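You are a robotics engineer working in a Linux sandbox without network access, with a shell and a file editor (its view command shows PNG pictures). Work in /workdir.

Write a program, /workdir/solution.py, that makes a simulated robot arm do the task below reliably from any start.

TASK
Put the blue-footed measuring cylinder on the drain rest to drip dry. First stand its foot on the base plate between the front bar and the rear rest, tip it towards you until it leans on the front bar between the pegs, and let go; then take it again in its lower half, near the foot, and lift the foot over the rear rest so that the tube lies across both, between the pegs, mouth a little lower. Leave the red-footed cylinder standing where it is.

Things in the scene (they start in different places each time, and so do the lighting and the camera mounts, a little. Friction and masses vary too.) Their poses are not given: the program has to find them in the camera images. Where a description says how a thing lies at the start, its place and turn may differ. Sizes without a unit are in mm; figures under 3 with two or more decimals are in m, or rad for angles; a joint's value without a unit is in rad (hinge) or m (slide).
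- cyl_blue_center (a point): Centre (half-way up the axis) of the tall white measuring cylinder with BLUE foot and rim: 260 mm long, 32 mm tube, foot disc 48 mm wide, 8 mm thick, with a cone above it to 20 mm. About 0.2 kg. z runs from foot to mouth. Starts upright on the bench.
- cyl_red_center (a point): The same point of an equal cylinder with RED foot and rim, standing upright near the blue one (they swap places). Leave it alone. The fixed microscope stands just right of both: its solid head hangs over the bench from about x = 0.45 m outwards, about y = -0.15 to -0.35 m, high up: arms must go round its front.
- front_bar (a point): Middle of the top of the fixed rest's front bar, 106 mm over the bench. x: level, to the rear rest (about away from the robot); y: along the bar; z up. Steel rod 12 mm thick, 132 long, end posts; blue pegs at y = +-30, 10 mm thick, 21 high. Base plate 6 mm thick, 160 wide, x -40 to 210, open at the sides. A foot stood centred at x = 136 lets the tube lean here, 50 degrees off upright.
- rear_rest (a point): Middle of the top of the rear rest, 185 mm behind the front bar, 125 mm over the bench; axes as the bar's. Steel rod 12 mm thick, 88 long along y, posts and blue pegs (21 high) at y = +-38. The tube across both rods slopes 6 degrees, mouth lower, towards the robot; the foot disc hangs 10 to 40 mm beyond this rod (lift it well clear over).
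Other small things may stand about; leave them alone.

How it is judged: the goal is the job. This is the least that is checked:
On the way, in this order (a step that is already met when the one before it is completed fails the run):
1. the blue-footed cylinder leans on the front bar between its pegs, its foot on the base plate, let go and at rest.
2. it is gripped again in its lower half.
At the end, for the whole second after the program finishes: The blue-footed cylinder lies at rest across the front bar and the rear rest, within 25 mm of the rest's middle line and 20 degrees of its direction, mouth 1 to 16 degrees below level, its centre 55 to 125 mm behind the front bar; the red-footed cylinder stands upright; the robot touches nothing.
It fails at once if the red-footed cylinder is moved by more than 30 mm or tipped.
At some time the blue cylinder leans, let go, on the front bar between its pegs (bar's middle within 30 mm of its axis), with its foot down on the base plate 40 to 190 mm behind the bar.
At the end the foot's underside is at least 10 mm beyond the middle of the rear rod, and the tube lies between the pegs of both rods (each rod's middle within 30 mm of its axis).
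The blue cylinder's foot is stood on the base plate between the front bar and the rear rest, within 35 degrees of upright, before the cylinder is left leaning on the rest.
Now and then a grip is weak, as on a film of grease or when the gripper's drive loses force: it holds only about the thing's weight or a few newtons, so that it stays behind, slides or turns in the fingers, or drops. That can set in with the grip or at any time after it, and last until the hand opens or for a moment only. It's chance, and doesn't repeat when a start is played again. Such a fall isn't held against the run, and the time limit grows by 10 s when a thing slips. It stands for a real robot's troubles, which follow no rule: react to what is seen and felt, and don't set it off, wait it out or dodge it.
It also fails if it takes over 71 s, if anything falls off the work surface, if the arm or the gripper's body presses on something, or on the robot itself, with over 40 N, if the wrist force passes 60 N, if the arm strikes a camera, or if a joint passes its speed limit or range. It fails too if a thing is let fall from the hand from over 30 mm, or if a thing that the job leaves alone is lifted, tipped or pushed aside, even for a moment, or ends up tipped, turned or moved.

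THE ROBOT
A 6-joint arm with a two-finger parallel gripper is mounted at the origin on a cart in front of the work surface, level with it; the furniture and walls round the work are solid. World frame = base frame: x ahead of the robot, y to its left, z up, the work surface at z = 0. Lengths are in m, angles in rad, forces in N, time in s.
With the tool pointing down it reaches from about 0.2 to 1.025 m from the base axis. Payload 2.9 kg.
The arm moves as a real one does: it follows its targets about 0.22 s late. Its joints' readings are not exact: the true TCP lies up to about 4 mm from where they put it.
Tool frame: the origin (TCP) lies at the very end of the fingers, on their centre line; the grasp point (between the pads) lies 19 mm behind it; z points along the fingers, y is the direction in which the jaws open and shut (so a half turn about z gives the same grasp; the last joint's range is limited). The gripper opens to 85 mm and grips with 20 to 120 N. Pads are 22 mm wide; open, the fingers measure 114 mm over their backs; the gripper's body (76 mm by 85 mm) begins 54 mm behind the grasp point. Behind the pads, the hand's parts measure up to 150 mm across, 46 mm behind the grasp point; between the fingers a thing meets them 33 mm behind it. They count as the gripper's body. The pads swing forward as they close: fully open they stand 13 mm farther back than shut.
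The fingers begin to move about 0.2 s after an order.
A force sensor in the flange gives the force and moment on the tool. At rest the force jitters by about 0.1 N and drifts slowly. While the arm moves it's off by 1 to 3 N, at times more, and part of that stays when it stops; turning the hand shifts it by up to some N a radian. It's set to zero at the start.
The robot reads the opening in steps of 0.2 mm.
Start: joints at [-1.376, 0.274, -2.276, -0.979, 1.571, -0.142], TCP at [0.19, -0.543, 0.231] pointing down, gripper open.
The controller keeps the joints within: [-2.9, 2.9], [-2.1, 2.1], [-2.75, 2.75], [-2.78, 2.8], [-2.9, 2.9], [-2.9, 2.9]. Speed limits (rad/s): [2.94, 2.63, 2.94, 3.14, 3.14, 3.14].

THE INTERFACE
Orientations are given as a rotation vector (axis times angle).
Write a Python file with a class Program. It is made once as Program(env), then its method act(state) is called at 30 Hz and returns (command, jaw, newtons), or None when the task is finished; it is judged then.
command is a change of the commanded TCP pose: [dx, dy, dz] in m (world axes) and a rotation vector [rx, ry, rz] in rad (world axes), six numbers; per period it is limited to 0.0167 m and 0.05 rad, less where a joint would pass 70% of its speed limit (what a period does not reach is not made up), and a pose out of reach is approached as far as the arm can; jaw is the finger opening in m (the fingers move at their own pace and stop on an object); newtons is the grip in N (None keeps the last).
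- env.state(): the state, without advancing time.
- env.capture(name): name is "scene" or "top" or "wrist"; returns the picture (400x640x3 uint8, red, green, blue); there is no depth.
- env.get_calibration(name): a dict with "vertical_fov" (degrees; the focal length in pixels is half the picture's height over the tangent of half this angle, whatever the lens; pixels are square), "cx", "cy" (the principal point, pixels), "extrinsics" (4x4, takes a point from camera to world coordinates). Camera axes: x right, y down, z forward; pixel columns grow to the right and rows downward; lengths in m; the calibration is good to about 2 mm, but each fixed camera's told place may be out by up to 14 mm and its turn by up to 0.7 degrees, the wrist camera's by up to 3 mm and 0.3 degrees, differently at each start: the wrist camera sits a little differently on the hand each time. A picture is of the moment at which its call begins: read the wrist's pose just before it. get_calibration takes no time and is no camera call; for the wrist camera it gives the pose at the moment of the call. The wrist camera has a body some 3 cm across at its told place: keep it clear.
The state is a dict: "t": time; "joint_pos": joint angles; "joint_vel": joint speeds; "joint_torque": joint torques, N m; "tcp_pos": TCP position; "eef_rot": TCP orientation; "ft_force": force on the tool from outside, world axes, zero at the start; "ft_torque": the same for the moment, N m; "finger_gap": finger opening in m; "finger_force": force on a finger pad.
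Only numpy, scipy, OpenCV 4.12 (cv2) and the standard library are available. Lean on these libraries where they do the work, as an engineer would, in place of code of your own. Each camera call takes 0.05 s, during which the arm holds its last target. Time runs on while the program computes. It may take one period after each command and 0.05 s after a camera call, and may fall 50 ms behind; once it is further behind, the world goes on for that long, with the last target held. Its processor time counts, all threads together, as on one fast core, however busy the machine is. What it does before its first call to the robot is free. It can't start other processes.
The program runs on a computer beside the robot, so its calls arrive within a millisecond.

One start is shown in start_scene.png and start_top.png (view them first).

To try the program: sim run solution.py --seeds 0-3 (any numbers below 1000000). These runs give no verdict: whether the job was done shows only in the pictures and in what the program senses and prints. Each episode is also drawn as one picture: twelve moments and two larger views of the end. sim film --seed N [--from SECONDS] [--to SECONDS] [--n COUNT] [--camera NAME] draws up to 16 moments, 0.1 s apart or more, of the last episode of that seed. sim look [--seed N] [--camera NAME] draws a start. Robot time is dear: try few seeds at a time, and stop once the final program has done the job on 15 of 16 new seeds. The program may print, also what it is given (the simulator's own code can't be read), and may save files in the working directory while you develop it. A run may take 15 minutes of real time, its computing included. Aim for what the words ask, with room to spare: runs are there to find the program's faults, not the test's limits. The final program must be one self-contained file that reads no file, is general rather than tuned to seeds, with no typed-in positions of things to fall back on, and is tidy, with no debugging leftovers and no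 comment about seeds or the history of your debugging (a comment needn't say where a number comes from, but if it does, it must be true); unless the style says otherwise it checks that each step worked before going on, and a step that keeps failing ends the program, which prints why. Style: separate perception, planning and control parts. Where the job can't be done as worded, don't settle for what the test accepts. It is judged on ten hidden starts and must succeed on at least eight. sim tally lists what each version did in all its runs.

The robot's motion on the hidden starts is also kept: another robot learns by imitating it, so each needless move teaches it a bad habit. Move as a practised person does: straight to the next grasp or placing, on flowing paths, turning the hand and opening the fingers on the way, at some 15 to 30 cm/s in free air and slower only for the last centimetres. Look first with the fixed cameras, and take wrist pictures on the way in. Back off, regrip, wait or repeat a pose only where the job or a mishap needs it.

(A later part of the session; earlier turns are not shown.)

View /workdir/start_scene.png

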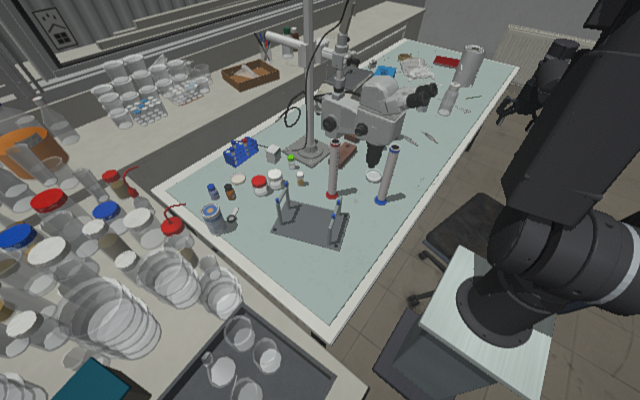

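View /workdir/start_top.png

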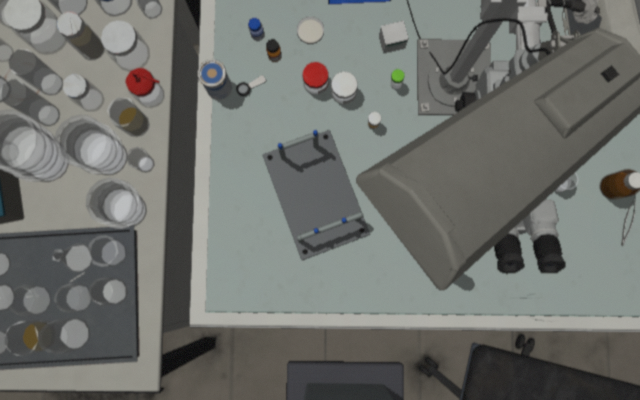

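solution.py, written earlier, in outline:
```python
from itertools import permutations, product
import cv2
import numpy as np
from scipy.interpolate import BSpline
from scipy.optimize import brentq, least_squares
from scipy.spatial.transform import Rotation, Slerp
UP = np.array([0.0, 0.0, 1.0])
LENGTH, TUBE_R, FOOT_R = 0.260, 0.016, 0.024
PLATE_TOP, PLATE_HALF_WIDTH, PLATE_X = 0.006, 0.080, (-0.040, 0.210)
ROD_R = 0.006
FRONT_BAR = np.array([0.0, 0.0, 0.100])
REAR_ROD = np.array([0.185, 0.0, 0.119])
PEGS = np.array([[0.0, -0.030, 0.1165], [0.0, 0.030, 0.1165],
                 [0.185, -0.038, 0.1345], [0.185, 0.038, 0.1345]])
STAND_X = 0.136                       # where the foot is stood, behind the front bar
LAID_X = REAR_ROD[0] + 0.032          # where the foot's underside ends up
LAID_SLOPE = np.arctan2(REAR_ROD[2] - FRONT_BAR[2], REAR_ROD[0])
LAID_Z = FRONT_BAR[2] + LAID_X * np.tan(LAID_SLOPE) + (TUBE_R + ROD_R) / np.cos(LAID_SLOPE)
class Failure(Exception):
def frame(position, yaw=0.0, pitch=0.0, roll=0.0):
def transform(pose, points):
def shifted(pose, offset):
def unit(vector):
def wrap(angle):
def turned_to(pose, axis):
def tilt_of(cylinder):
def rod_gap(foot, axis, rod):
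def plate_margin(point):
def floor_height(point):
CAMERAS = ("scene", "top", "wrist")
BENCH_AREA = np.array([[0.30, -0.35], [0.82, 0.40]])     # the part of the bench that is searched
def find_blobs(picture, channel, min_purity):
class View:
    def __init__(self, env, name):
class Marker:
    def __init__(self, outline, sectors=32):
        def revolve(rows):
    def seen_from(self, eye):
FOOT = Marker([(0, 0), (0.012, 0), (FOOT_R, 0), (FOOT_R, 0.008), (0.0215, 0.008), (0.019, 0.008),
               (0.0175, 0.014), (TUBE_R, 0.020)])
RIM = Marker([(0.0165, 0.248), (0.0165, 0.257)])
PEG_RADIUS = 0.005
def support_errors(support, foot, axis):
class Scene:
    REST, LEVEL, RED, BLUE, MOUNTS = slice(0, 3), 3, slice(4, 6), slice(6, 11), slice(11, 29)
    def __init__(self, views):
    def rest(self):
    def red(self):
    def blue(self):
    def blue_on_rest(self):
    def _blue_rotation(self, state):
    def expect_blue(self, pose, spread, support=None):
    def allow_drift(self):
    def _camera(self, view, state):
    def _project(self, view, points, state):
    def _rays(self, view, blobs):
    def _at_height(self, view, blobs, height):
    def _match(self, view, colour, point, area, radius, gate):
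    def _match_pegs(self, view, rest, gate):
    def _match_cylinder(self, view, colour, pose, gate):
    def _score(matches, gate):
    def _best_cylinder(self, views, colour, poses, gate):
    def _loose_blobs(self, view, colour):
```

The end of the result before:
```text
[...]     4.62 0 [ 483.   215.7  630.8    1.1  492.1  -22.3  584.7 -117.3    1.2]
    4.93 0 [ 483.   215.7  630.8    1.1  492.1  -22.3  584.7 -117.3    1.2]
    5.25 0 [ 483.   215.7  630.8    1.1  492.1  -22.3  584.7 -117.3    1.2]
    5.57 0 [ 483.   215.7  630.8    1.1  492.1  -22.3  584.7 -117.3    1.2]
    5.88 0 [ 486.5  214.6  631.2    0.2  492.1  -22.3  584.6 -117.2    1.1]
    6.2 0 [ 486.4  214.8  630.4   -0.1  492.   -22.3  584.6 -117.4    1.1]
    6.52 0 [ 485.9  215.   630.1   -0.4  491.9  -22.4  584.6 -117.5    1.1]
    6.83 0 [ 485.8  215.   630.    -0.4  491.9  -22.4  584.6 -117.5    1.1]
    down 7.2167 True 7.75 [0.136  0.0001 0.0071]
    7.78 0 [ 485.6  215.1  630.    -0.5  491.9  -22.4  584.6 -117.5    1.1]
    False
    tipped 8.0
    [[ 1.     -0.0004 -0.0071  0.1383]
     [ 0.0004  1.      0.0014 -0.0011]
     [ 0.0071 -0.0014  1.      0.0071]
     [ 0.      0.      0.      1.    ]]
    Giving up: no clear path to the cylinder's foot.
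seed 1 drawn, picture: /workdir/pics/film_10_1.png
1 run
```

```bash
cd /workdir; python3 -c "
from dev.u import *
trace('3701',0,3.6,4);trace('3701',3.6,4.9);trace('3701',4.9,6.7,3);trace('3701',6.7);sheet('3701',c=5,k=.6)"
```

View /workdir/d/a.png

```text
0.00 [ 189.9 -542.3  230.8] [0. 0. 0.] F [0. 0. 0.] M [0.01 0.01 0.  ] 85.5 0.0
0.28 [ 189.9 -542.3  230.8] [ 5.7 12.9  6.9] F [ 0.2 -0.1  0. ] M [-0.  0. -0.] 85.5 0.0
0.42 [ 191.6 -541.1  234.5] [14.8 37.  16.4] F [-0.6  0.3 -0.1] M [-0.07  0.02 -0.  ] 81.9 0.0
0.55 [ 198.4 -524.7  242. ] [21.6 54.3 25.3] F [0.4 0.5 0.1] M [-0.04  0.02  0.  ] 76.0 0.0
0.68 [ 209.8 -497.8  255.6] [23.3 61.8 27.4] F [ 0.3  0.7 -1.5] M [-0.02  0.02 -0.  ] 76.0 0.0
0.82 [ 223.1 -466.2  272. ] [22.4 65.2 25.8] F [ 0.6  2.  -1. ] M [0.01 0.   0.02] 76.0 0.0
0.95 [ 236.3 -432.1  287.8] [20.8 66.9 23.6] F [ 0.9  1.3 -0.1] M [ 0.02 -0.01  0.02] 76.0 0.0
1.08 [ 249.1 -396.9  302.4] [18.8 68.1 21.3] F [0.3 1.3 0.8] M [ 0.   -0.01  0.03] 76.0 0.0
1.22 [ 260.9 -360.9  315.9] [16.8 69.4 18.8] F [1.2 1.6 0.1] M [-0.01 -0.01  0.04] 76.0 0.0
1.35 [ 271.7 -324.2  328.2] [14.6 70.6 15.8] F [1.1 1.5 0.2] M [ 0.01 -0.02  0.02] 76.0 0.0
1.53 [ 284.8 -272.7  342.5] [ 9.7 63.4  9.8] F [1.4 4.3 0.2] M [ 0.06 -0.05  0.05] 76.0 0.0
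1.67 [ 291.4 -240.2  349.9] [10.9 75.   8.3] F [ 0.2  2.6 -0.5] M [-0.05 -0.01  0.04] 76.0 0.0
1.85 [ 300.3 -183.7  354.5] [17.7 59.7  7.7] F [2.3 4.8 1.8] M [ 0.08 -0.03  0.06] 76.0 0.0
1.98 [ 307.5 -150.7  357.3] [36.  62.9  7.1] F [0.1 2.6 0.3] M [-0.03  0.01  0.06] 76.0 0.0
2.17 [ 332.7 -104.1  366.3] [44.9 41.2 -2.3] F [ 1.9  5.9 -1.4] M [ 0.11 -0.07  0.06] 76.0 0.0
2.30 [353.3 -80.6 367.4] [68.  34.  -6.2] F [ 0.9  5.  -0.3] M [ 0.06 -0.04  0.08] 76.0 0.0
2.48 [399.9 -56.  367.3] [ 67.2  14.9 -10.7] F [ 2.   6.  -1.1] M [ 0.15 -0.19  0.07] 76.0 0.0
2.62 [433.3 -46.6 363.6] [ 81.3   5.1 -13.1] F [1.3 6.  0.1] M [ 0.16 -0.16  0.08] 76.0 0.0
2.80 [490.5 -43.2 359.5] [ 70.   -1.7 -17.2] F [ 1.3  5.9 -0.3] M [ 0.23 -0.3   0.09] 76.0 0.0
2.93 [526.3 -43.6 353. ] [ 81.1  -7.6 -24.3] F [-1.2  6.2 -0.4] M [ 0.28 -0.24  0.06] 76.0 0.0
3.12 [584.2 -50.1 342.3] [ 48.4 -13.5 -39.9] F [ 2.9  6.1 -1.7] M [ 0.36 -0.38  0.09] 76.0 0.0
3.25 [614.6 -56.  326.5] [  3.3 -28.3 -60.8] F [ 2.5  8.  -2.8] M [ 0.41 -0.35  0.07] 76.0 0.0
3.43 [622.3 -73.5 286.5] [-23.4 -30.1 -45.7] F [ 2.   6.6 -3.3] M [ 0.53 -0.45  0.08] 76.0 0.0
3.57 [612.3 -86.4 264.9] [-22.7 -26.6 -34.1] F [-0.2  6.5 -4.6] M [ 0.51 -0.4   0.05] 76.0 0.0
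3.60 [609.3 -90.2 260.3] [-21.5 -24.6 -31.3] F [ 1.1  6.1 -5. ] M [ 0.5  -0.41  0.07] 76.0 0.0
3.63 [605.9 -93.9 255.9] [-19.9 -22.7 -28.5] F [ 0.9  6.2 -4.9] M [ 0.52 -0.39  0.06] 76.0 0.0
3.67 [602.4 -97.2 251.7] [-17.9 -20.8 -25.8] F [-0.3  6.8 -4. ] M [ 0.52 -0.39  0.05] 76.0 0.0
3.75 [ 594.6 -104.4  242.5] [-13.6 -16.8 -19.6] F [ 1.4  6.8 -4.6] M [ 0.55 -0.41  0.04] 76.0 0.0
3.78 [ 592.1 -106.7  239.6] [-12.4 -15.7 -17.8] F [ 0.2  7.2 -4.2] M [ 0.54 -0.4   0.04] 76.0 0.0
3.82 [ 590.3 -108.9  237.2] [-11.8 -14.8 -16.6] F [ 0.6  7.2 -4.8] M [ 0.54 -0.4   0.03] 76.0 0.0
3.85 [ 589.  -110.9  235.2] [-11.6 -13.8 -15.5] F [ 0.6  7.1 -4. ] M [ 0.51 -0.4   0.04] 76.0 0.0
3.88 [ 587.9 -113.   233.3] [-11.3 -12.5 -14.3] F [ 0.5  6.5 -3.1] M [ 0.5  -0.39  0.05] 76.0 0.0
3.92 [ 586.7 -115.   231.3] [-11.  -11.2 -13. ] F [ 0.1  7.1 -3.7] M [ 0.52 -0.41  0.06] 76.0 0.0
3.95 [ 585.2 -117.   229.3] [-10.2  -9.9 -11.5] F [-0.   6.3 -4.4] M [ 0.52 -0.4   0.05] 76.0 0.0
3.98 [ 583.5 -118.8  227.1] [-8.4 -8.1 -9.4] F [-0.3  6.8 -3.7] M [ 0.51 -0.39  0.05] 76.0 0.0
4.02 [ 581.7 -120.4  225. ] [-6.6 -6.5 -7.3] F [-0.2  6.9 -4.1] M [ 0.53 -0.39  0.06] 76.0 0.0
4.05 [ 580.  -121.9  223.1] [-4.9 -5.  -5.4] F [ 0.1  7.1 -3.9] M [ 0.53 -0.4   0.05] 76.0 0.0
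4.08 [ 578.4 -123.1  221.4] [-3.4 -3.8 -3.7] F [ 0.3  7.  -4.6] M [ 0.53 -0.4   0.05] 76.0 0.0
4.12 [ 577.2 -124.1  220. ] [-2.1 -2.8 -2.3] F [ 0.9  6.3 -3.9] M [ 0.52 -0.4   0.04] 76.0 0.0
4.15 [ 576.2 -124.9  219. ] [-1.1 -2.  -1.2] F [ 0.4  6.4 -3.8] M [ 0.53 -0.41  0.04] 76.0 0.0
4.18 [ 575.7 -125.5  218.3] [-0.6 -1.4 -0.6] F [ 0.3  6.2 -3.8] M [ 0.53 -0.42  0.03] 76.0 0.0
4.22 [ 575.4 -126.   217.9] [-0.3 -0.9 -0.1] F [-0.   5.8 -4.2] M [ 0.52 -0.38  0.04] 72.5 0.0
4.25 [ 575.4 -126.3  217.7] [-0.3 -0.6  0.1] F [ 0.2  6.1 -4.2] M [ 0.52 -0.4   0.03] 68.0 0.0
4.28 [ 575.5 -126.6  217.6] [-0.4 -0.3  0.1] F [ 0.1  6.7 -4.1] M [ 0.53 -0.39  0.05] 63.3 0.0
4.32 [ 575.6 -126.7  217.6] [-0.5 -0.2  0.2] F [ 0.3  6.6 -3.6] M [ 0.52 -0.39  0.05] 58.4 0.0
4.35 [ 575.7 -126.9  217.6] [-0.6 -0.1  0.2] F [-0.5  7.1 -3.5] M [ 0.52 -0.38  0.05] 53.3 0.0
4.38 [ 575.7 -126.9  217.5] [-0.6  0.   0.2] F [-0.  7. -4.] M [ 0.52 -0.39  0.05] 48.4 0.0
4.42 [ 575.6 -127.   217.4] [-0.6  0.1  0.3] F [ 0.   6.6 -3.8] M [ 0.52 -0.39  0.05] 43.3 0.0
4.45 [ 575.6 -127.   217.3] [-0.5  0.1  0.4] F [-0.4  6.4 -4. ] M [ 0.51 -0.39  0.05] 38.0 0.0
4.48 [ 575.5 -127.   217.2] [-0.4  0.1  0.5] F [ 0.   6.2 -3.7] M [ 0.5  -0.39  0.08] 32.9 0.0
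4.52 [ 575.6 -127.2  217.3] [-0.5  0.3  0.4] F [1.1 6.3 1.1] M [0.03 0.02 0.14] 30.4 58.9
4.55 [ 575.6 -127.4  217.4] [-0.6  0.4  0.4] F [ 0.3  6.8 -0.6] M [ 0.22 -0.04  0.07] 30.4 58.9
4.58 [ 575.6 -127.4  217.3] [-0.5  0.5  1.4] F [0.6 6.8 1.7] M [-0.02  0.14  0.09] 30.4 58.9
4.62 [ 575.6 -127.4  217.3] [-0.5  0.8  2.8] F [0.7 6.5 2.8] M [-0.18  0.28  0.12] 30.4 59.0
4.70 [ 575.6 -127.4  217.3] [0.1 4.8 8.2] F [0.2 6.5 3.2] M [-0.23  0.33  0.11] 30.4 59.0
4.73 [ 575.6 -127.4  217.3] [ 0.5  8.2 10.3] F [0.6 6.4 3.1] M [-0.22  0.31  0.12] 30.4 59.0
4.77 [ 575.6 -127.4  217.3] [ 1.1 12.5 12.2] F [0.6 7.2 3.1] M [-0.23  0.31  0.1 ] 30.4 59.0
4.80 [ 575.6 -127.4  217.4] [ 1.8 17.6 13.8] F [ 0.5  6.9 -4.3] M [ 0.54 -0.51  0.08] 30.4 59.0
4.83 [ 575.1 -127.3  217.6] [ 3.1 23.5 15. ] F [ 1.6  6.3 -5.4] M [ 0.72 -0.77  0.16] 30.4 59.2
4.87 [ 573.5 -127.1  218.1] [ 5.5 30.  15.7] F [ 0.8  5.3 -6.8] M [ 0.77 -0.72  0.08] 30.4 59.2
4.90 [ 572.  -126.1  219. ] [ 8.  36.2 15.7] F [-1.1  5.1 -6.8] M [ 0.72 -0.6   0.05] 30.4 59.2
4.90 [ 572.  -126.1  219. ] [ 8.  36.2 15.7] F [-1.1  5.1 -6.8] M [ 0.72 -0.6   0.05] 30.4 59.2
5.05 [ 575.3 -110.   228.6] [ 9.  52.7  8. ] F [-0.8  6.2 -6. ] M [ 0.76 -0.66  0.04] 30.4 59.2
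5.15 [578.7 -95.  235.3] [ 8.5 59.5  1.3] F [ 0.1  4.7 -5.2] M [ 0.66 -0.64  0.11] 30.4 59.2
5.25 [582.1 -73.1 240.4] [ 8.1 59.4 -3.9] F [-0.2  6.6 -7. ] M [ 0.73 -0.64  0.04] 30.4 59.2
5.40 [588.1 -41.2 242. ] [ 6.4 60.2 -5.6] F [ 0.7  5.1 -5.7] M [ 0.73 -0.72  0.07] 30.4 59.2
5.50 [589.4 -20.7 241.3] [ 7.9 61.6 -5.1] F [-0.3  4.6 -6.4] M [ 0.71 -0.65  0.03] 30.4 59.3
5.65 [595.1  14.4 241.4] [ 6.4 57.3 -5.4] F [ 0.9  6.9 -7.7] M [ 0.79 -0.69 -0.  ] 30.4 59.2
5.75 [598.3  33.8 241.3] [ 6.4 61.6 -5.4] F [ 1.3  6.2 -6.3] M [ 0.65 -0.73  0.1 ] 30.4 59.2
5.85 [600.   55.9 241.1] [ 7.6 61.3 -5.4] F [-0.3  5.2 -6.6] M [ 0.7  -0.67  0.02] 30.4 59.3
6.00 [606.2  90.4 241.3] [ 6.5 59.2 -6. ] F [-0.7  5.4 -5.6] M [ 0.77 -0.72 -0.01] 30.4 59.2
6.10 [608.4 109.5 240.9] [ 6.1 61.8 -5.9] F [-0.3  5.6 -6.7] M [ 0.64 -0.69  0.08] 30.4 59.3
6.20 [611.4 132.5 241. ] [ 3.5 60.7 -6.2] F [-0.7  7.1 -5.5] M [ 0.69 -0.71  0.04] 30.4 59.2
6.35 [616.4 165.5 240.5] [-5.1 60.4 -6. ] F [ 0.3  5.4 -6.8] M [ 0.68 -0.76  0.04] 30.4 59.2
6.45 [615.4 185.8 240. ] [-10.2  59.4  -5.6] F [ 1.3  5.1 -6.7] M [ 0.64 -0.73  0.06] 30.4 59.3
6.60 [612.3 220.5 239.6] [-16.3  43.7  -5.9] F [ 1.3  6.6 -6.5] M [ 0.72 -0.77  0.  ] 30.4 59.2
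6.70 [607.3 238.1 238.4] [-15.4  34.8  -5.6] F [-0.4  4.  -5.3] M [ 0.65 -0.77  0.06] 30.4 59.2
6.70 [607.3 238.1 238.4] [-15.4  34.8  -5.6] F [-0.4  4.  -5.3] M [ 0.65 -0.77  0.06] 30.4 59.2
6.73 [605.  243.3 237.7] [-14.3  31.9  -5.3] F [ 0.7  4.5 -5.5] M [ 0.67 -0.75  0.03] 30.4 59.2
6.77 [602.6 248.4 237. ] [-12.9  28.8  -5. ] F [ 0.8  5.5 -5.4] M [ 0.67 -0.75  0.02] 30.4 59.2
6.80 [600.3 253.2 236.4] [-11.5  25.8  -4.8] F [ 0.9  6.7 -7.5] M [ 0.7  -0.75  0.01] 30.4 59.2
6.83 [598.1 257.7 235.7] [-10.2  23.1  -4.6] F [ 0.1  6.9 -7.6] M [ 0.71 -0.73 -0.01] 30.4 59.2
6.92 [593.8 267.1 234.3] [-8.  17.9 -5.2] F [-0.   6.7 -6.6] M [ 0.71 -0.74 -0.01] 30.4 59.2
6.95 [592.5 270.  233.9] [-7.3 16.2 -5.8] F [ 0.   6.9 -5.5] M [ 0.71 -0.74 -0.01] 30.4 59.2
6.98 [591.5 272.4 233.4] [-6.6 14.6 -6.4] F [ 1.1  6.  -5.9] M [ 0.69 -0.76  0.01] 30.4 59.2
7.02 [590.6 274.5 233. ] [-5.8 12.7 -6.8] F [ 1.4  5.2 -5.8] M [ 0.65 -0.75  0.02] 30.4 59.2
7.05 [589.6 276.6 232.5] [-4.9 10.7 -6.7] F [ 2.   5.3 -6.8] M [ 0.66 -0.77  0.04] 30.4 59.2
7.08 [588.6 278.5 231.8] [-3.8  8.7 -6.1] F [ 0.5  5.5 -5.7] M [ 0.66 -0.75  0.01] 30.4 59.2
7.12 [587.6 280.3 231.1] [-2.8  7.  -5.4] F [-0.4  6.6 -5.4] M [ 0.67 -0.74  0.  ] 30.4 59.2
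7.15 [586.7 281.8 230.5] [-2.   5.5 -4.8] F [ 0.4  6.5 -5.9] M [ 0.69 -0.76  0.01] 30.4 59.2
7.18 [586.  283.  229.8] [-1.3  4.3 -4.1] F [-0.3  6.1 -6.8] M [ 0.69 -0.74  0.01] 30.4 59.2
7.22 [585.4 283.9 229.3] [-0.7  3.4 -4.1] F [ 0.7  6.2 -6.1] M [ 0.68 -0.77  0.02] 30.4 59.2
7.25 [585.  284.6 228.8] [-0.3  2.7 -4.1] F [-0.4  5.5 -6.3] M [ 0.67 -0.72  0.  ] 30.4 59.2
7.28 [585.  285.2 228.4] [-0.3  2.1 -4.1] F [ 0.4  5.3 -6.1] M [ 0.66 -0.74  0.02] 30.4 59.3
7.32 [585.3 285.7 228.1] [-0.5  1.6 -4.3] F [ 0.2  5.4 -5.4] M [ 0.66 -0.76  0.03] 30.4 59.2
7.35 [585.6 286.1 227.8] [-0.8  1.2 -4.5] F [ 0.   5.1 -5.7] M [ 0.66 -0.77  0.03] 30.4 59.2
7.38 [585.8 286.4 227.6] [-1.1  0.9 -4.8] F [ 0.3  5.2 -5.4] M [ 0.66 -0.75  0.03] 30.4 59.2
7.42 [586.1 286.6 227.5] [-1.3  0.6 -5.1] F [-0.1  5.3 -5.8] M [ 0.65 -0.75  0.02] 30.4 59.2
7.45 [586.4 286.9 227.3] [-1.6  0.4 -5.4] F [ 0.3  5.7 -5.6] M [ 0.66 -0.73  0.04] 30.4 59.2
7.48 [586.5 287.  227.1] [-1.8  0.3 -5.6] F [ 0.1  6.  -5.4] M [ 0.66 -0.75  0.05] 30.4 59.2
7.52 [586.5 287.  226.6] [-1.8  0.2 -5.5] F [-0.1  5.9 -5. ] M [ 0.65 -0.74  0.04] 30.4 59.2
7.55 [586.3 287.  225.9] [-1.6  0.2 -5.4] F [ 0.1  5.6 -5.6] M [ 0.65 -0.74  0.03] 30.4 59.2
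7.58 [586.  287.  225.2] [-1.3  0.3 -5.2] F [ 0.2  5.8 -5.4] M [ 0.66 -0.74  0.03] 30.4 59.2
7.62 [585.7 286.9 224.5] [-1.   0.4 -4.9] F [ 0.1  6.3 -6.4] M [ 0.67 -0.76  0.03] 30.4 59.2
7.65 [585.4 286.8 223.7] [-0.7  0.4 -4.6] F [ 1.   5.3 -5.8] M [ 0.65 -0.76  0.04] 30.4 59.2
7.68 [585.2 286.8 223. ] [-0.5  0.5 -4.4] F [ 1.4  5.5 -4.2] M [ 0.56 -0.61  0.03] 30.4 59.2
7.72 [585.2 286.8 222.8] [-0.5  0.5  0. ] F [ 3.3  4.3 35.4] M [-3.19  4.06  0.42] 30.4 61.0
7.75 [585.4 286.8 222.8] [-1.2  0.   0.1] F [ 2.9  3.6 38.8] M [-3.43  4.55  0.38] 30.4 61.1
7.78 [585.6 286.9 222.7] [-2.  -0.5  0.1] F [ 2.1  3.5 40.8] M [-3.63  4.94  0.35] 30.4 61.3
7.87 [585.7 286.9 222.7] [-4.8 -2.5  0.3] F [ 1.9  3.7 42. ] M [-3.72  5.11  0.33] 30.4 61.3
7.90 [585.6 286.9 222.7] [-6.4 -3.7  0.3] F [ 1.7  3.6 43.5] M [-3.9   5.32  0.34] 30.4 61.4
7.93 [585.8 287.  222.6] [-1.4 -0.8  0.1] F [ 1.4  2.4 66.8] M [-6.07  8.25  0.4 ] 30.4 62.6
7.97 [586.  287.1 221.4] [-0.2 -0.1  1.2] F [4.9 1.8 7. ] M [-1.66 -0.15  0.71] 30.4 60.1
8.00 [586.2 287.3 219.9] [-0.4 -0.3  2.7] F [ 3.8  8.3 11. ] M [-0.45  0.58  0.06] 30.4 59.6
8.03 [585.1 286.8 218.4] [0.7 0.2 4.2] F [ 5.8  6.6 13.2] M [-0.82  0.6   0.38] 30.4 59.3
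8.07 [583.3 286.  217.6] [2.5 0.9 5. ] F [ 4.   6.2 17.2] M [-1.78  0.95  0.62] 30.4 59.2
8.10 [582.7 285.8 217.2] [3.  1.1 5.4] F [ 2.9  8.5 14.9] M [-0.62  1.33 -0.01] 30.4 58.9
8.13 [582.9 285.9 217.3] [2.9 1.  5.3] F [ 2.7  8.7 -3.1] M [ 0.98 -0.82 -0.07] 30.4 58.9
8.17 [583.  285.9 217.9] [2.8 1.  4.7] F [ 0.8  5.8 -5.8] M [ 0.53 -0.6   0.05] 30.4 59.2
8.20 [582.9 285.9 218.8] [2.9 1.  3.8] F [ 0.6  6.8 -6.6] M [ 0.68 -0.75  0.02] 30.4 59.3
8.23 [583.2 286.  219.8] [2.6 0.9 2.8] F [ 0.6  7.1 -6.7] M [ 0.71 -0.77  0.04] 30.4 59.2
8.27 [583.7 286.3 220.7] [2.  0.7 1.9] F [-0.3  6.  -6.4] M [ 0.64 -0.69  0.03] 30.4 59.3
8.30 [584.4 286.5 221.5] [1.4 0.4 1.1] F [ 0.2  5.8 -5.4] M [ 0.65 -0.75  0.03] 30.4 59.2
8.33 [585.  286.8 222.1] [0.8 0.2 0.5] F [ 0.9  5.6 -3.5] M [ 0.45 -0.46  0.04] 33.9 0.0
8.37 [585.4 287.  222.5] [0.4 0.  0.1] F [ 0.1  5.4 -3.1] M [ 0.44 -0.46  0.04] 38.6 0.0
8.40 [585.7 287.  222.7] [ 0.1 -0.1 -0.1] F [ 0.8  5.9 -3.4] M [ 0.44 -0.44  0.04] 43.5 0.0
```

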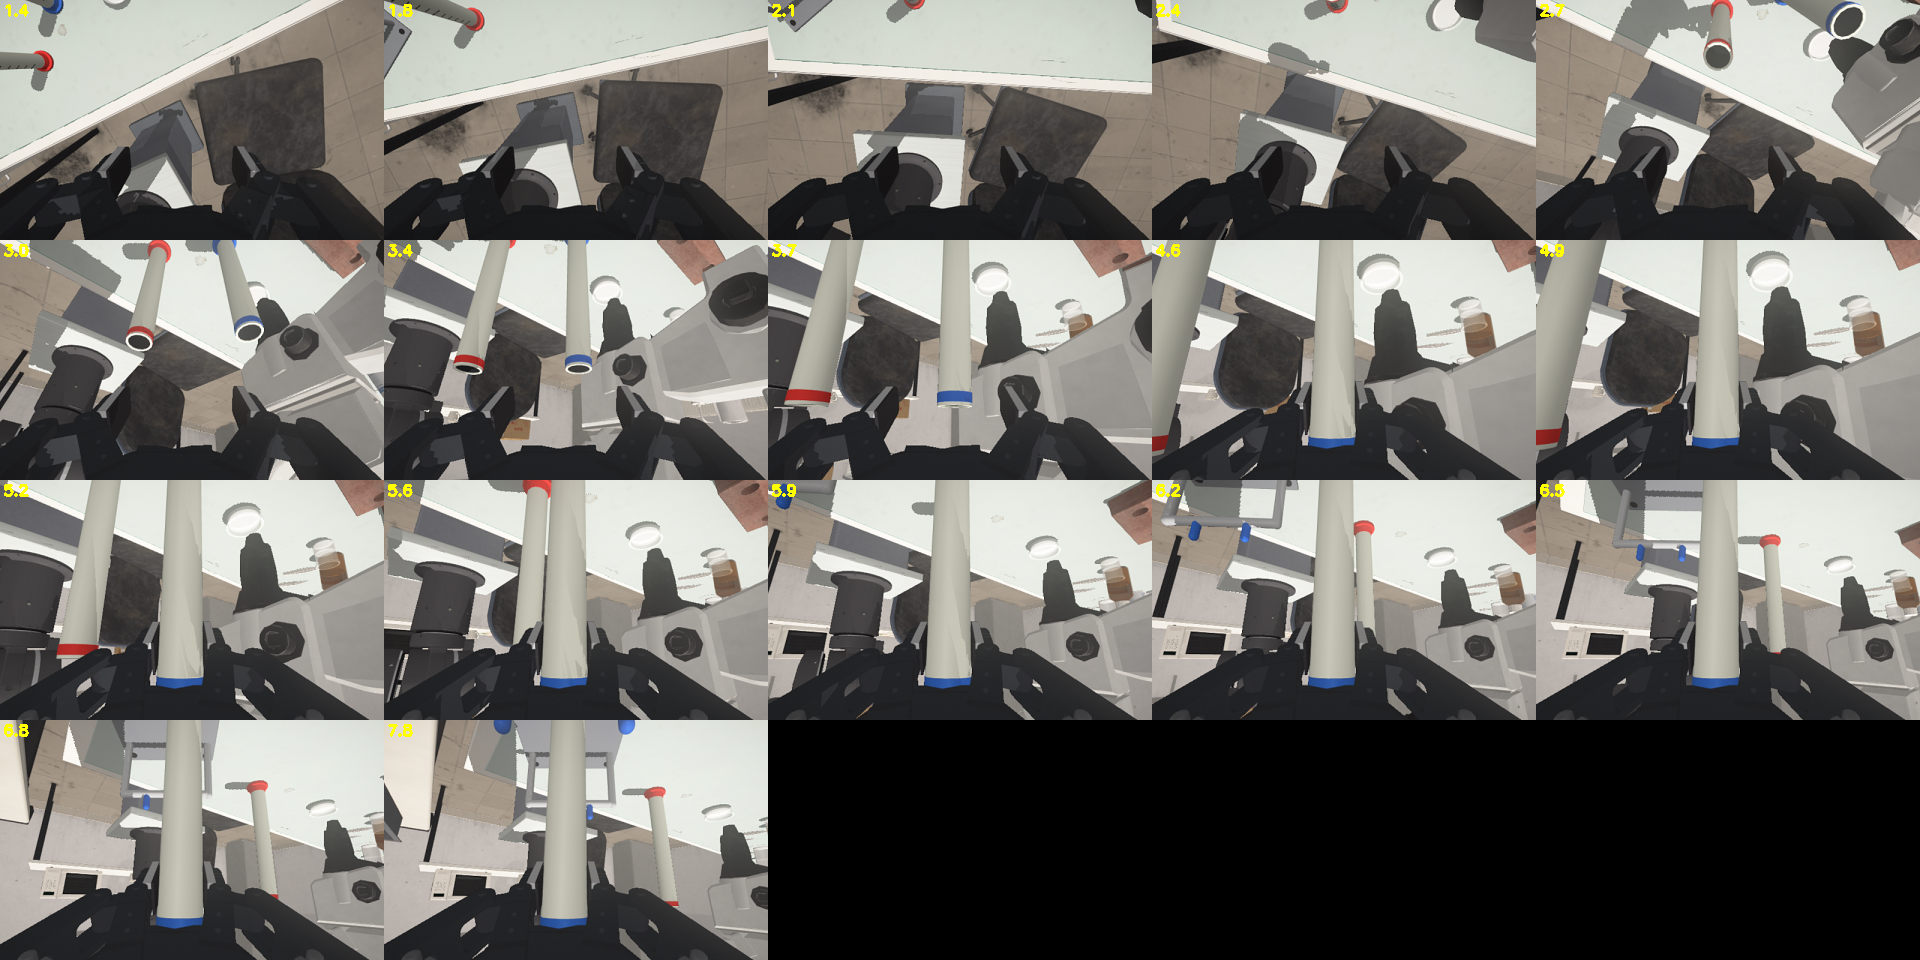

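```bash
cd /workdir; cat > dev/sysid.py <<'E'
from dev.u import *
import solution as S,sys
from scipy.optimize import least_squares
from scipy.signal import lfilter,cont2discrete
st,_=load(sys.argv[1]);T=float(sys.argv[2]);st=[s for s in st if s[0]['t']<T]
t=np.array([s[0]['t'] for s in st]);q=np.array([s[0]['joint_pos'] for s in st]);u=S.solve_joints(np.array([s[1] for s in st]))[0]
# command takes effect one period before the next state
tc=np.r_[t[1:]-1/30,t[-1]]
dt=.002;g=np.arange(0,t[-1]+.1,dt)
for j in range(6):
    U=np.interp(g,np.ravel(np.c_[tc[:-1],t[1:]-1e-6]),np.ravel(np.c_[np.r_[u[0,j],u[:-2,j]],u[:-1,j]]))-q[0,j]
    def sim(p,m):
        if m==0: num,den=[1],[p[1]*.01,p[1]+.01,1]
        if m==1: num,den=[1],[1/p[1]**2,2*p[2]/p[1],1]
        if m==2: num,den=[p[3],1],[1/p[1]**2,2*p[2]/p[1],1]
        b,a,_=cont2discrete((num,den),dt,'bilinear');return np.interp(t-p[0],g,lfilter(b[0],a,U))+q[0,j]-q[:,j]
    for m,p0 in((0,[.12,.08]),(1,[.12,20,.8]),(2,[.12,20,.8,.01])):
        r=least_squares(sim,p0,args=(m,));print(j,m,r.x,'rms mrad %.2f max %.2f'%(r.fun.std()*1e3,abs(r.fun).max()*1e3))
E
python3 -m dev.sysid 3701 7.68
python3 -c "
from dev.u import *
import solution as S
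st,_=load('3701')
for s,T,c in st:
  if 4.5<s['t']<5.3 or 6.9<s['t']<8.45: print('%.2f'%s['t'],((S.solve_joints(T[None])[0][0]-st[-5][0]['joint_pos'])*1e3).round(1),((s['joint_pos']-st[-5][0]['joint_pos'])*1e3).round(1))
"
```

```text
0 0 [0.0983 0.1094] rms mrad 2.55 max 6.32
0 1 [ 0.0627 12.1197  0.9378] rms mrad 2.37 max 5.16
0 2 [ 0.0824 17.0638  1.1515 -0.0002] rms mrad 2.45 max 5.70
1 0 [0.1117 0.104 ] rms mrad 4.14 max 13.18
1 1 [ 0.0897 15.925   1.0812] rms mrad 4.05 max 12.02
1 2 [ 0.0955 17.87    1.163   0.0001] rms mrad 4.07 max 12.38
2 0 [0.1048 0.1078] rms mrad 2.79 max 8.13
2 1 [ 0.089  17.7164  1.1821] rms mrad 2.73 max 7.90
2 2 [ 0.0916 18.8061  1.2311  0.    ] rms mrad 2.73 max 7.91
3 0 [0.0829 0.1267] rms mrad 1.91 max 6.57
3 1 [ 0.0627 15.1239  1.185 ] rms mrad 1.86 max 7.02
3 2 [ 0.0166 12.7355  1.0807 -0.0331] rms mrad 1.85 max 6.99
4 0 [0.0868 0.1269] rms mrad 1.98 max 5.24
4 1 [ 0.0666 14.7538  1.1583] rms mrad 1.96 max 5.27
4 2 [ 0.0005 12.319   1.0618 -0.0505] rms mrad 1.89 max 4.84
5 0 [0.0868 0.1288] rms mrad 2.62 max 8.59
5 1 [ 0.0482 11.4451  1.0125] rms mrad 2.59 max 8.55
5 2 [-0.0158  9.8098  0.9564 -0.0459] rms mrad 2.59 max 8.62
4.52 [-500.6 -321.7 -706.2 -589.4 -521.2 -452.3] [-500.9 -320.3 -705.6 -590.7 -522.  -453.2]
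4.55 [-500.6 -321.7 -706.2 -589.4 -521.2 -452.3] [-500.9 -320.3 -705.7 -591.  -522.5 -453.2]
4.58 [-500.5 -322.9 -705.  -587.  -521.1 -452.2] [-500.9 -320.3 -705.8 -591.  -522.5 -453.2]
4.62 [-500.1 -324.4 -703.  -583.1 -520.8 -451.7] [-500.9 -320.3 -705.8 -591.  -522.5 -453.2]
4.70 [-494.7 -328.9 -690.7 -562.  -515.7 -444.9] [-501.  -320.3 -705.8 -591.  -522.5 -453.2]
4.73 [-490.2 -329.7 -683.2 -550.  -511.4 -439.4] [-501.  -320.3 -705.8 -591.  -522.5 -453.2]
4.77 [-484.4 -329.6 -674.4 -536.7 -505.8 -432.3] [-501.  -320.3 -705.8 -591.  -522.5 -453.2]
4.80 [-477.5 -328.6 -664.5 -522.5 -499.2 -423.9] [-501.  -320.4 -705.9 -591.  -522.5 -453.2]
4.83 [-469.6 -326.7 -653.6 -507.3 -491.4 -414.4] [-501.  -321.  -705.9 -589.1 -522.4 -453.2]
4.87 [-460.6 -324.  -641.7 -491.4 -482.7 -403.7] [-500.9 -321.9 -705.3 -582.4 -522.4 -453.2]
4.90 [-451.1 -320.6 -629.2 -475.4 -473.3 -392.6] [-499.8 -323.  -702.8 -572.3 -521.4 -453. ]
4.93 [-441.6 -316.7 -616.8 -460.1 -463.8 -381.6] [-497.2 -324.2 -697.7 -560.8 -517.  -448.7]
5.02 [-420.2 -306.7 -589.3 -428.  -442.2 -357.5] [-484.8 -325.3 -676.1 -531.4 -502.8 -431. ]
5.05 [-408.4 -300.5 -573.9 -411.1 -430.2 -344.5] [-478.8 -325.3 -666.2 -520.4 -497.6 -424.7]
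5.08 [-399.  -295.3 -561.7 -398.2 -420.6 -334.3] [-472.8 -325.3 -657.  -510.  -492.5 -418.4]
5.12 [-389.6 -289.9 -549.4 -385.5 -410.9 -324.2] [-466.3 -325.3 -647.8 -498.2 -486.2 -410.5]
5.15 [-380.4 -284.3 -537.1 -373.2 -401.3 -314.4] [-458.5 -325.2 -637.6 -484.2 -477.9 -400.7]
5.18 [-371.1 -278.6 -524.6 -361.1 -391.7 -304.8] [-449.6 -324.3 -626.3 -469.  -468.3 -390. ]
5.22 [-361.9 -272.7 -512.  -349.1 -382.  -295.3] [-439.8 -322.1 -613.9 -454.  -458.5 -379.2]
5.25 [-352.7 -266.8 -499.3 -337.3 -372.4 -286. ] [-429.8 -318.8 -600.7 -439.4 -448.7 -368.5]
6.92 [-2.1  2.9 28.4 30.  -2.7 -1.4] [-24.4  -7.1  22.1  28.4 -25.7 -17.8]
6.95 [-0.5  3.7 27.2 28.2 -1.1 -0.4] [-20.7  -5.9  23.3  29.1 -22.3 -15.4]
6.98 [ 0.4  4.4 25.7 26.1 -0.2  0.2] [-17.7  -4.9  24.3  29.6 -19.4 -13.3]
7.02 [ 0.7  4.9 24.4 24.3  0.2  0.4] [-15.   -4.   25.1  29.8 -16.6 -11.4]
7.05 [ 0.8  5.2 23.6 23.2  0.2  0.4] [-12.5  -3.   25.5  29.7 -13.8  -9.3]
7.08 [ 0.8  5.2 23.5 23.1  0.2  0.5] [-10.1  -2.1  25.6  29.7 -11.   -7.4]
7.12 [ 0.8  5.2 23.5 23.1  0.2  0.5] [-7.8 -1.1 25.6 29.8 -8.5 -5.9]
7.15 [ 0.8  5.2 23.5 23.1  0.2  0.5] [-5.9 -0.2 25.6 29.8 -6.6 -4.6]
7.18 [ 0.8  5.2 23.5 23.1  0.2  0.5] [-4.3  0.7 25.6 29.8 -5.1 -3.6]
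7.22 [ 0.8  5.4 22.7 22.1  0.2  0.5] [-3.1  1.5 25.6 29.8 -4.  -2.7]
7.25 [ 0.8  5.7 21.9 21.   0.2  0.5] [-2.1  2.2 25.6 29.7 -3.1 -2.1]
7.28 [ 0.8  5.9 21.1 20.   0.2  0.5] [-1.5  2.7 25.6 28.6 -2.4 -1.6]
7.32 [ 0.8  6.2 20.3 18.9  0.2  0.5] [-1.1  3.  25.6 27.1 -1.8 -1.2]
7.35 [ 0.8  6.5 19.5 17.9  0.2  0.5] [-0.8  3.3 25.6 25.8 -1.5 -0.9]
7.38 [ 0.8  6.7 18.7 16.8  0.2  0.5] [-0.6  3.5 25.6 24.6 -1.2 -0.7]
7.42 [ 0.8  7.  17.9 15.8  0.2  0.5] [-0.5  3.6 25.6 23.4 -0.9 -0.5]
7.45 [ 0.8  7.2 17.1 14.7  0.2  0.5] [-0.4  3.8 25.6 22.2 -0.8 -0.4]
7.48 [ 0.8  7.5 16.4 13.7  0.2  0.5] [-0.4  3.9 25.2 21.  -0.7 -0.3]
7.52 [ 0.8  7.8 15.6 12.6  0.2  0.5] [-0.4  4.1 24.3 19.8 -0.5 -0.3]
7.55 [ 0.8  8.  14.8 11.6  0.2  0.5] [-0.3  4.3 22.9 18.6 -0.5 -0.2]
7.58 [ 0.8  8.3 14.  10.5  0.2  0.5] [-0.2  4.5 21.4 17.5 -0.4 -0.2]
7.62 [ 0.8  8.5 13.2  9.5  0.2  0.5] [-0.2  4.9 19.7 16.4 -0.3 -0.1]
7.65 [ 0.8  8.8 12.5  8.5  0.2  0.5] [-0.1  5.2 18.2 15.3 -0.3 -0.1]
7.68 [ 0.8  9.1 11.7  7.4  0.2  0.5] [-0.   5.5 16.8 14.2 -0.3 -0.1]
7.72 [ 0.8  6.7 18.6 16.7  0.2  0.5] [-0.   5.5 16.2 13.5 -0.4 -0.1]
7.75 [ 0.5  1.8  9.5  9.1  0.4 -0.4] [-0.   5.5 16.1 12.9 -0.4 -0.1]
7.78 [ 0.2 -3.2  0.4  1.6  0.5 -1.2] [-0.   5.5 16.1 12.2 -0.4 -0.1]
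7.87 [ -1.3 -26.  -41.5 -33.4   1.3  -5.1] [-0.1  5.5 16.1 12.  -0.4 -0.1]
7.90 [ -2.2 -39.2 -65.7 -53.9   1.8  -7.4] [-0.   5.5 16.1 12.  -0.4 -0. ]
7.93 [-0.5 -4.6 -2.6 -3.3  0.  -1.7] [-0.   5.3 15.6 10.9 -0.5 -0.1]
7.97 [-0.   5.3 15.7 11.1 -0.5 -0.1] [ 0.   5.3 12.3  6.1 -0.4  0.2]
8.00 [-0.   5.3 15.7 11.1 -0.5 -0.1] [-0.   3.6  5.3 -2.7 -0.   0. ]
8.03 [-0.   5.3 15.7 11.1 -0.5 -0.1] [-0.   1.1 -3.6 -9.4 -0.   0. ]
8.07 [-0.   5.3 15.7 11.1 -0.5 -0.1] [  0.   -0.6  -9.8 -10.5  -0.2   0.1]
8.10 [-0.   5.3 15.7 11.1 -0.5 -0.1] [  0.   -0.8 -11.3 -10.6  -0.   -0. ]
8.13 [-0.   5.3 15.7 11.1 -0.5 -0.1] [  0.   -0.7 -10.8 -10.5   0.   -0. ]
8.17 [-0.   5.3 15.7 11.1 -0.5 -0.1] [-0.  -0.7 -9.2 -8.7 -0.   0. ]
8.20 [-0.   5.3 15.7 11.1 -0.5 -0.1] [ 0.  -0.7 -6.8 -5.5 -0.   0. ]
8.23 [-0.   5.3 15.7 11.1 -0.5 -0.1] [ 0.  -0.4 -3.6 -2.4  0.   0. ]
8.27 [-0.   5.3 15.7 11.1 -0.5 -0.1] [0. 0. 0. 0. 0. 0.]
8.30 [-0.   5.3 15.7 11.1 -0.5 -0.1] [ 0.   0.6  3.4  1.9 -0.   0. ]
8.33 [-0.   5.3 15.7 11.1 -0.5 -0.1] [ 0.   1.2  6.3  3.3 -0.   0. ]
8.37 [-0.   5.3 15.7 11.1 -0.5 -0.1] [ 0.   1.7  8.5  4.5 -0.   0. ]
8.40 [-0.   5.3 15.7 11.1 -0.5 -0.1] [-0.   2.2 10.1  5.5 -0.   0. ]
```

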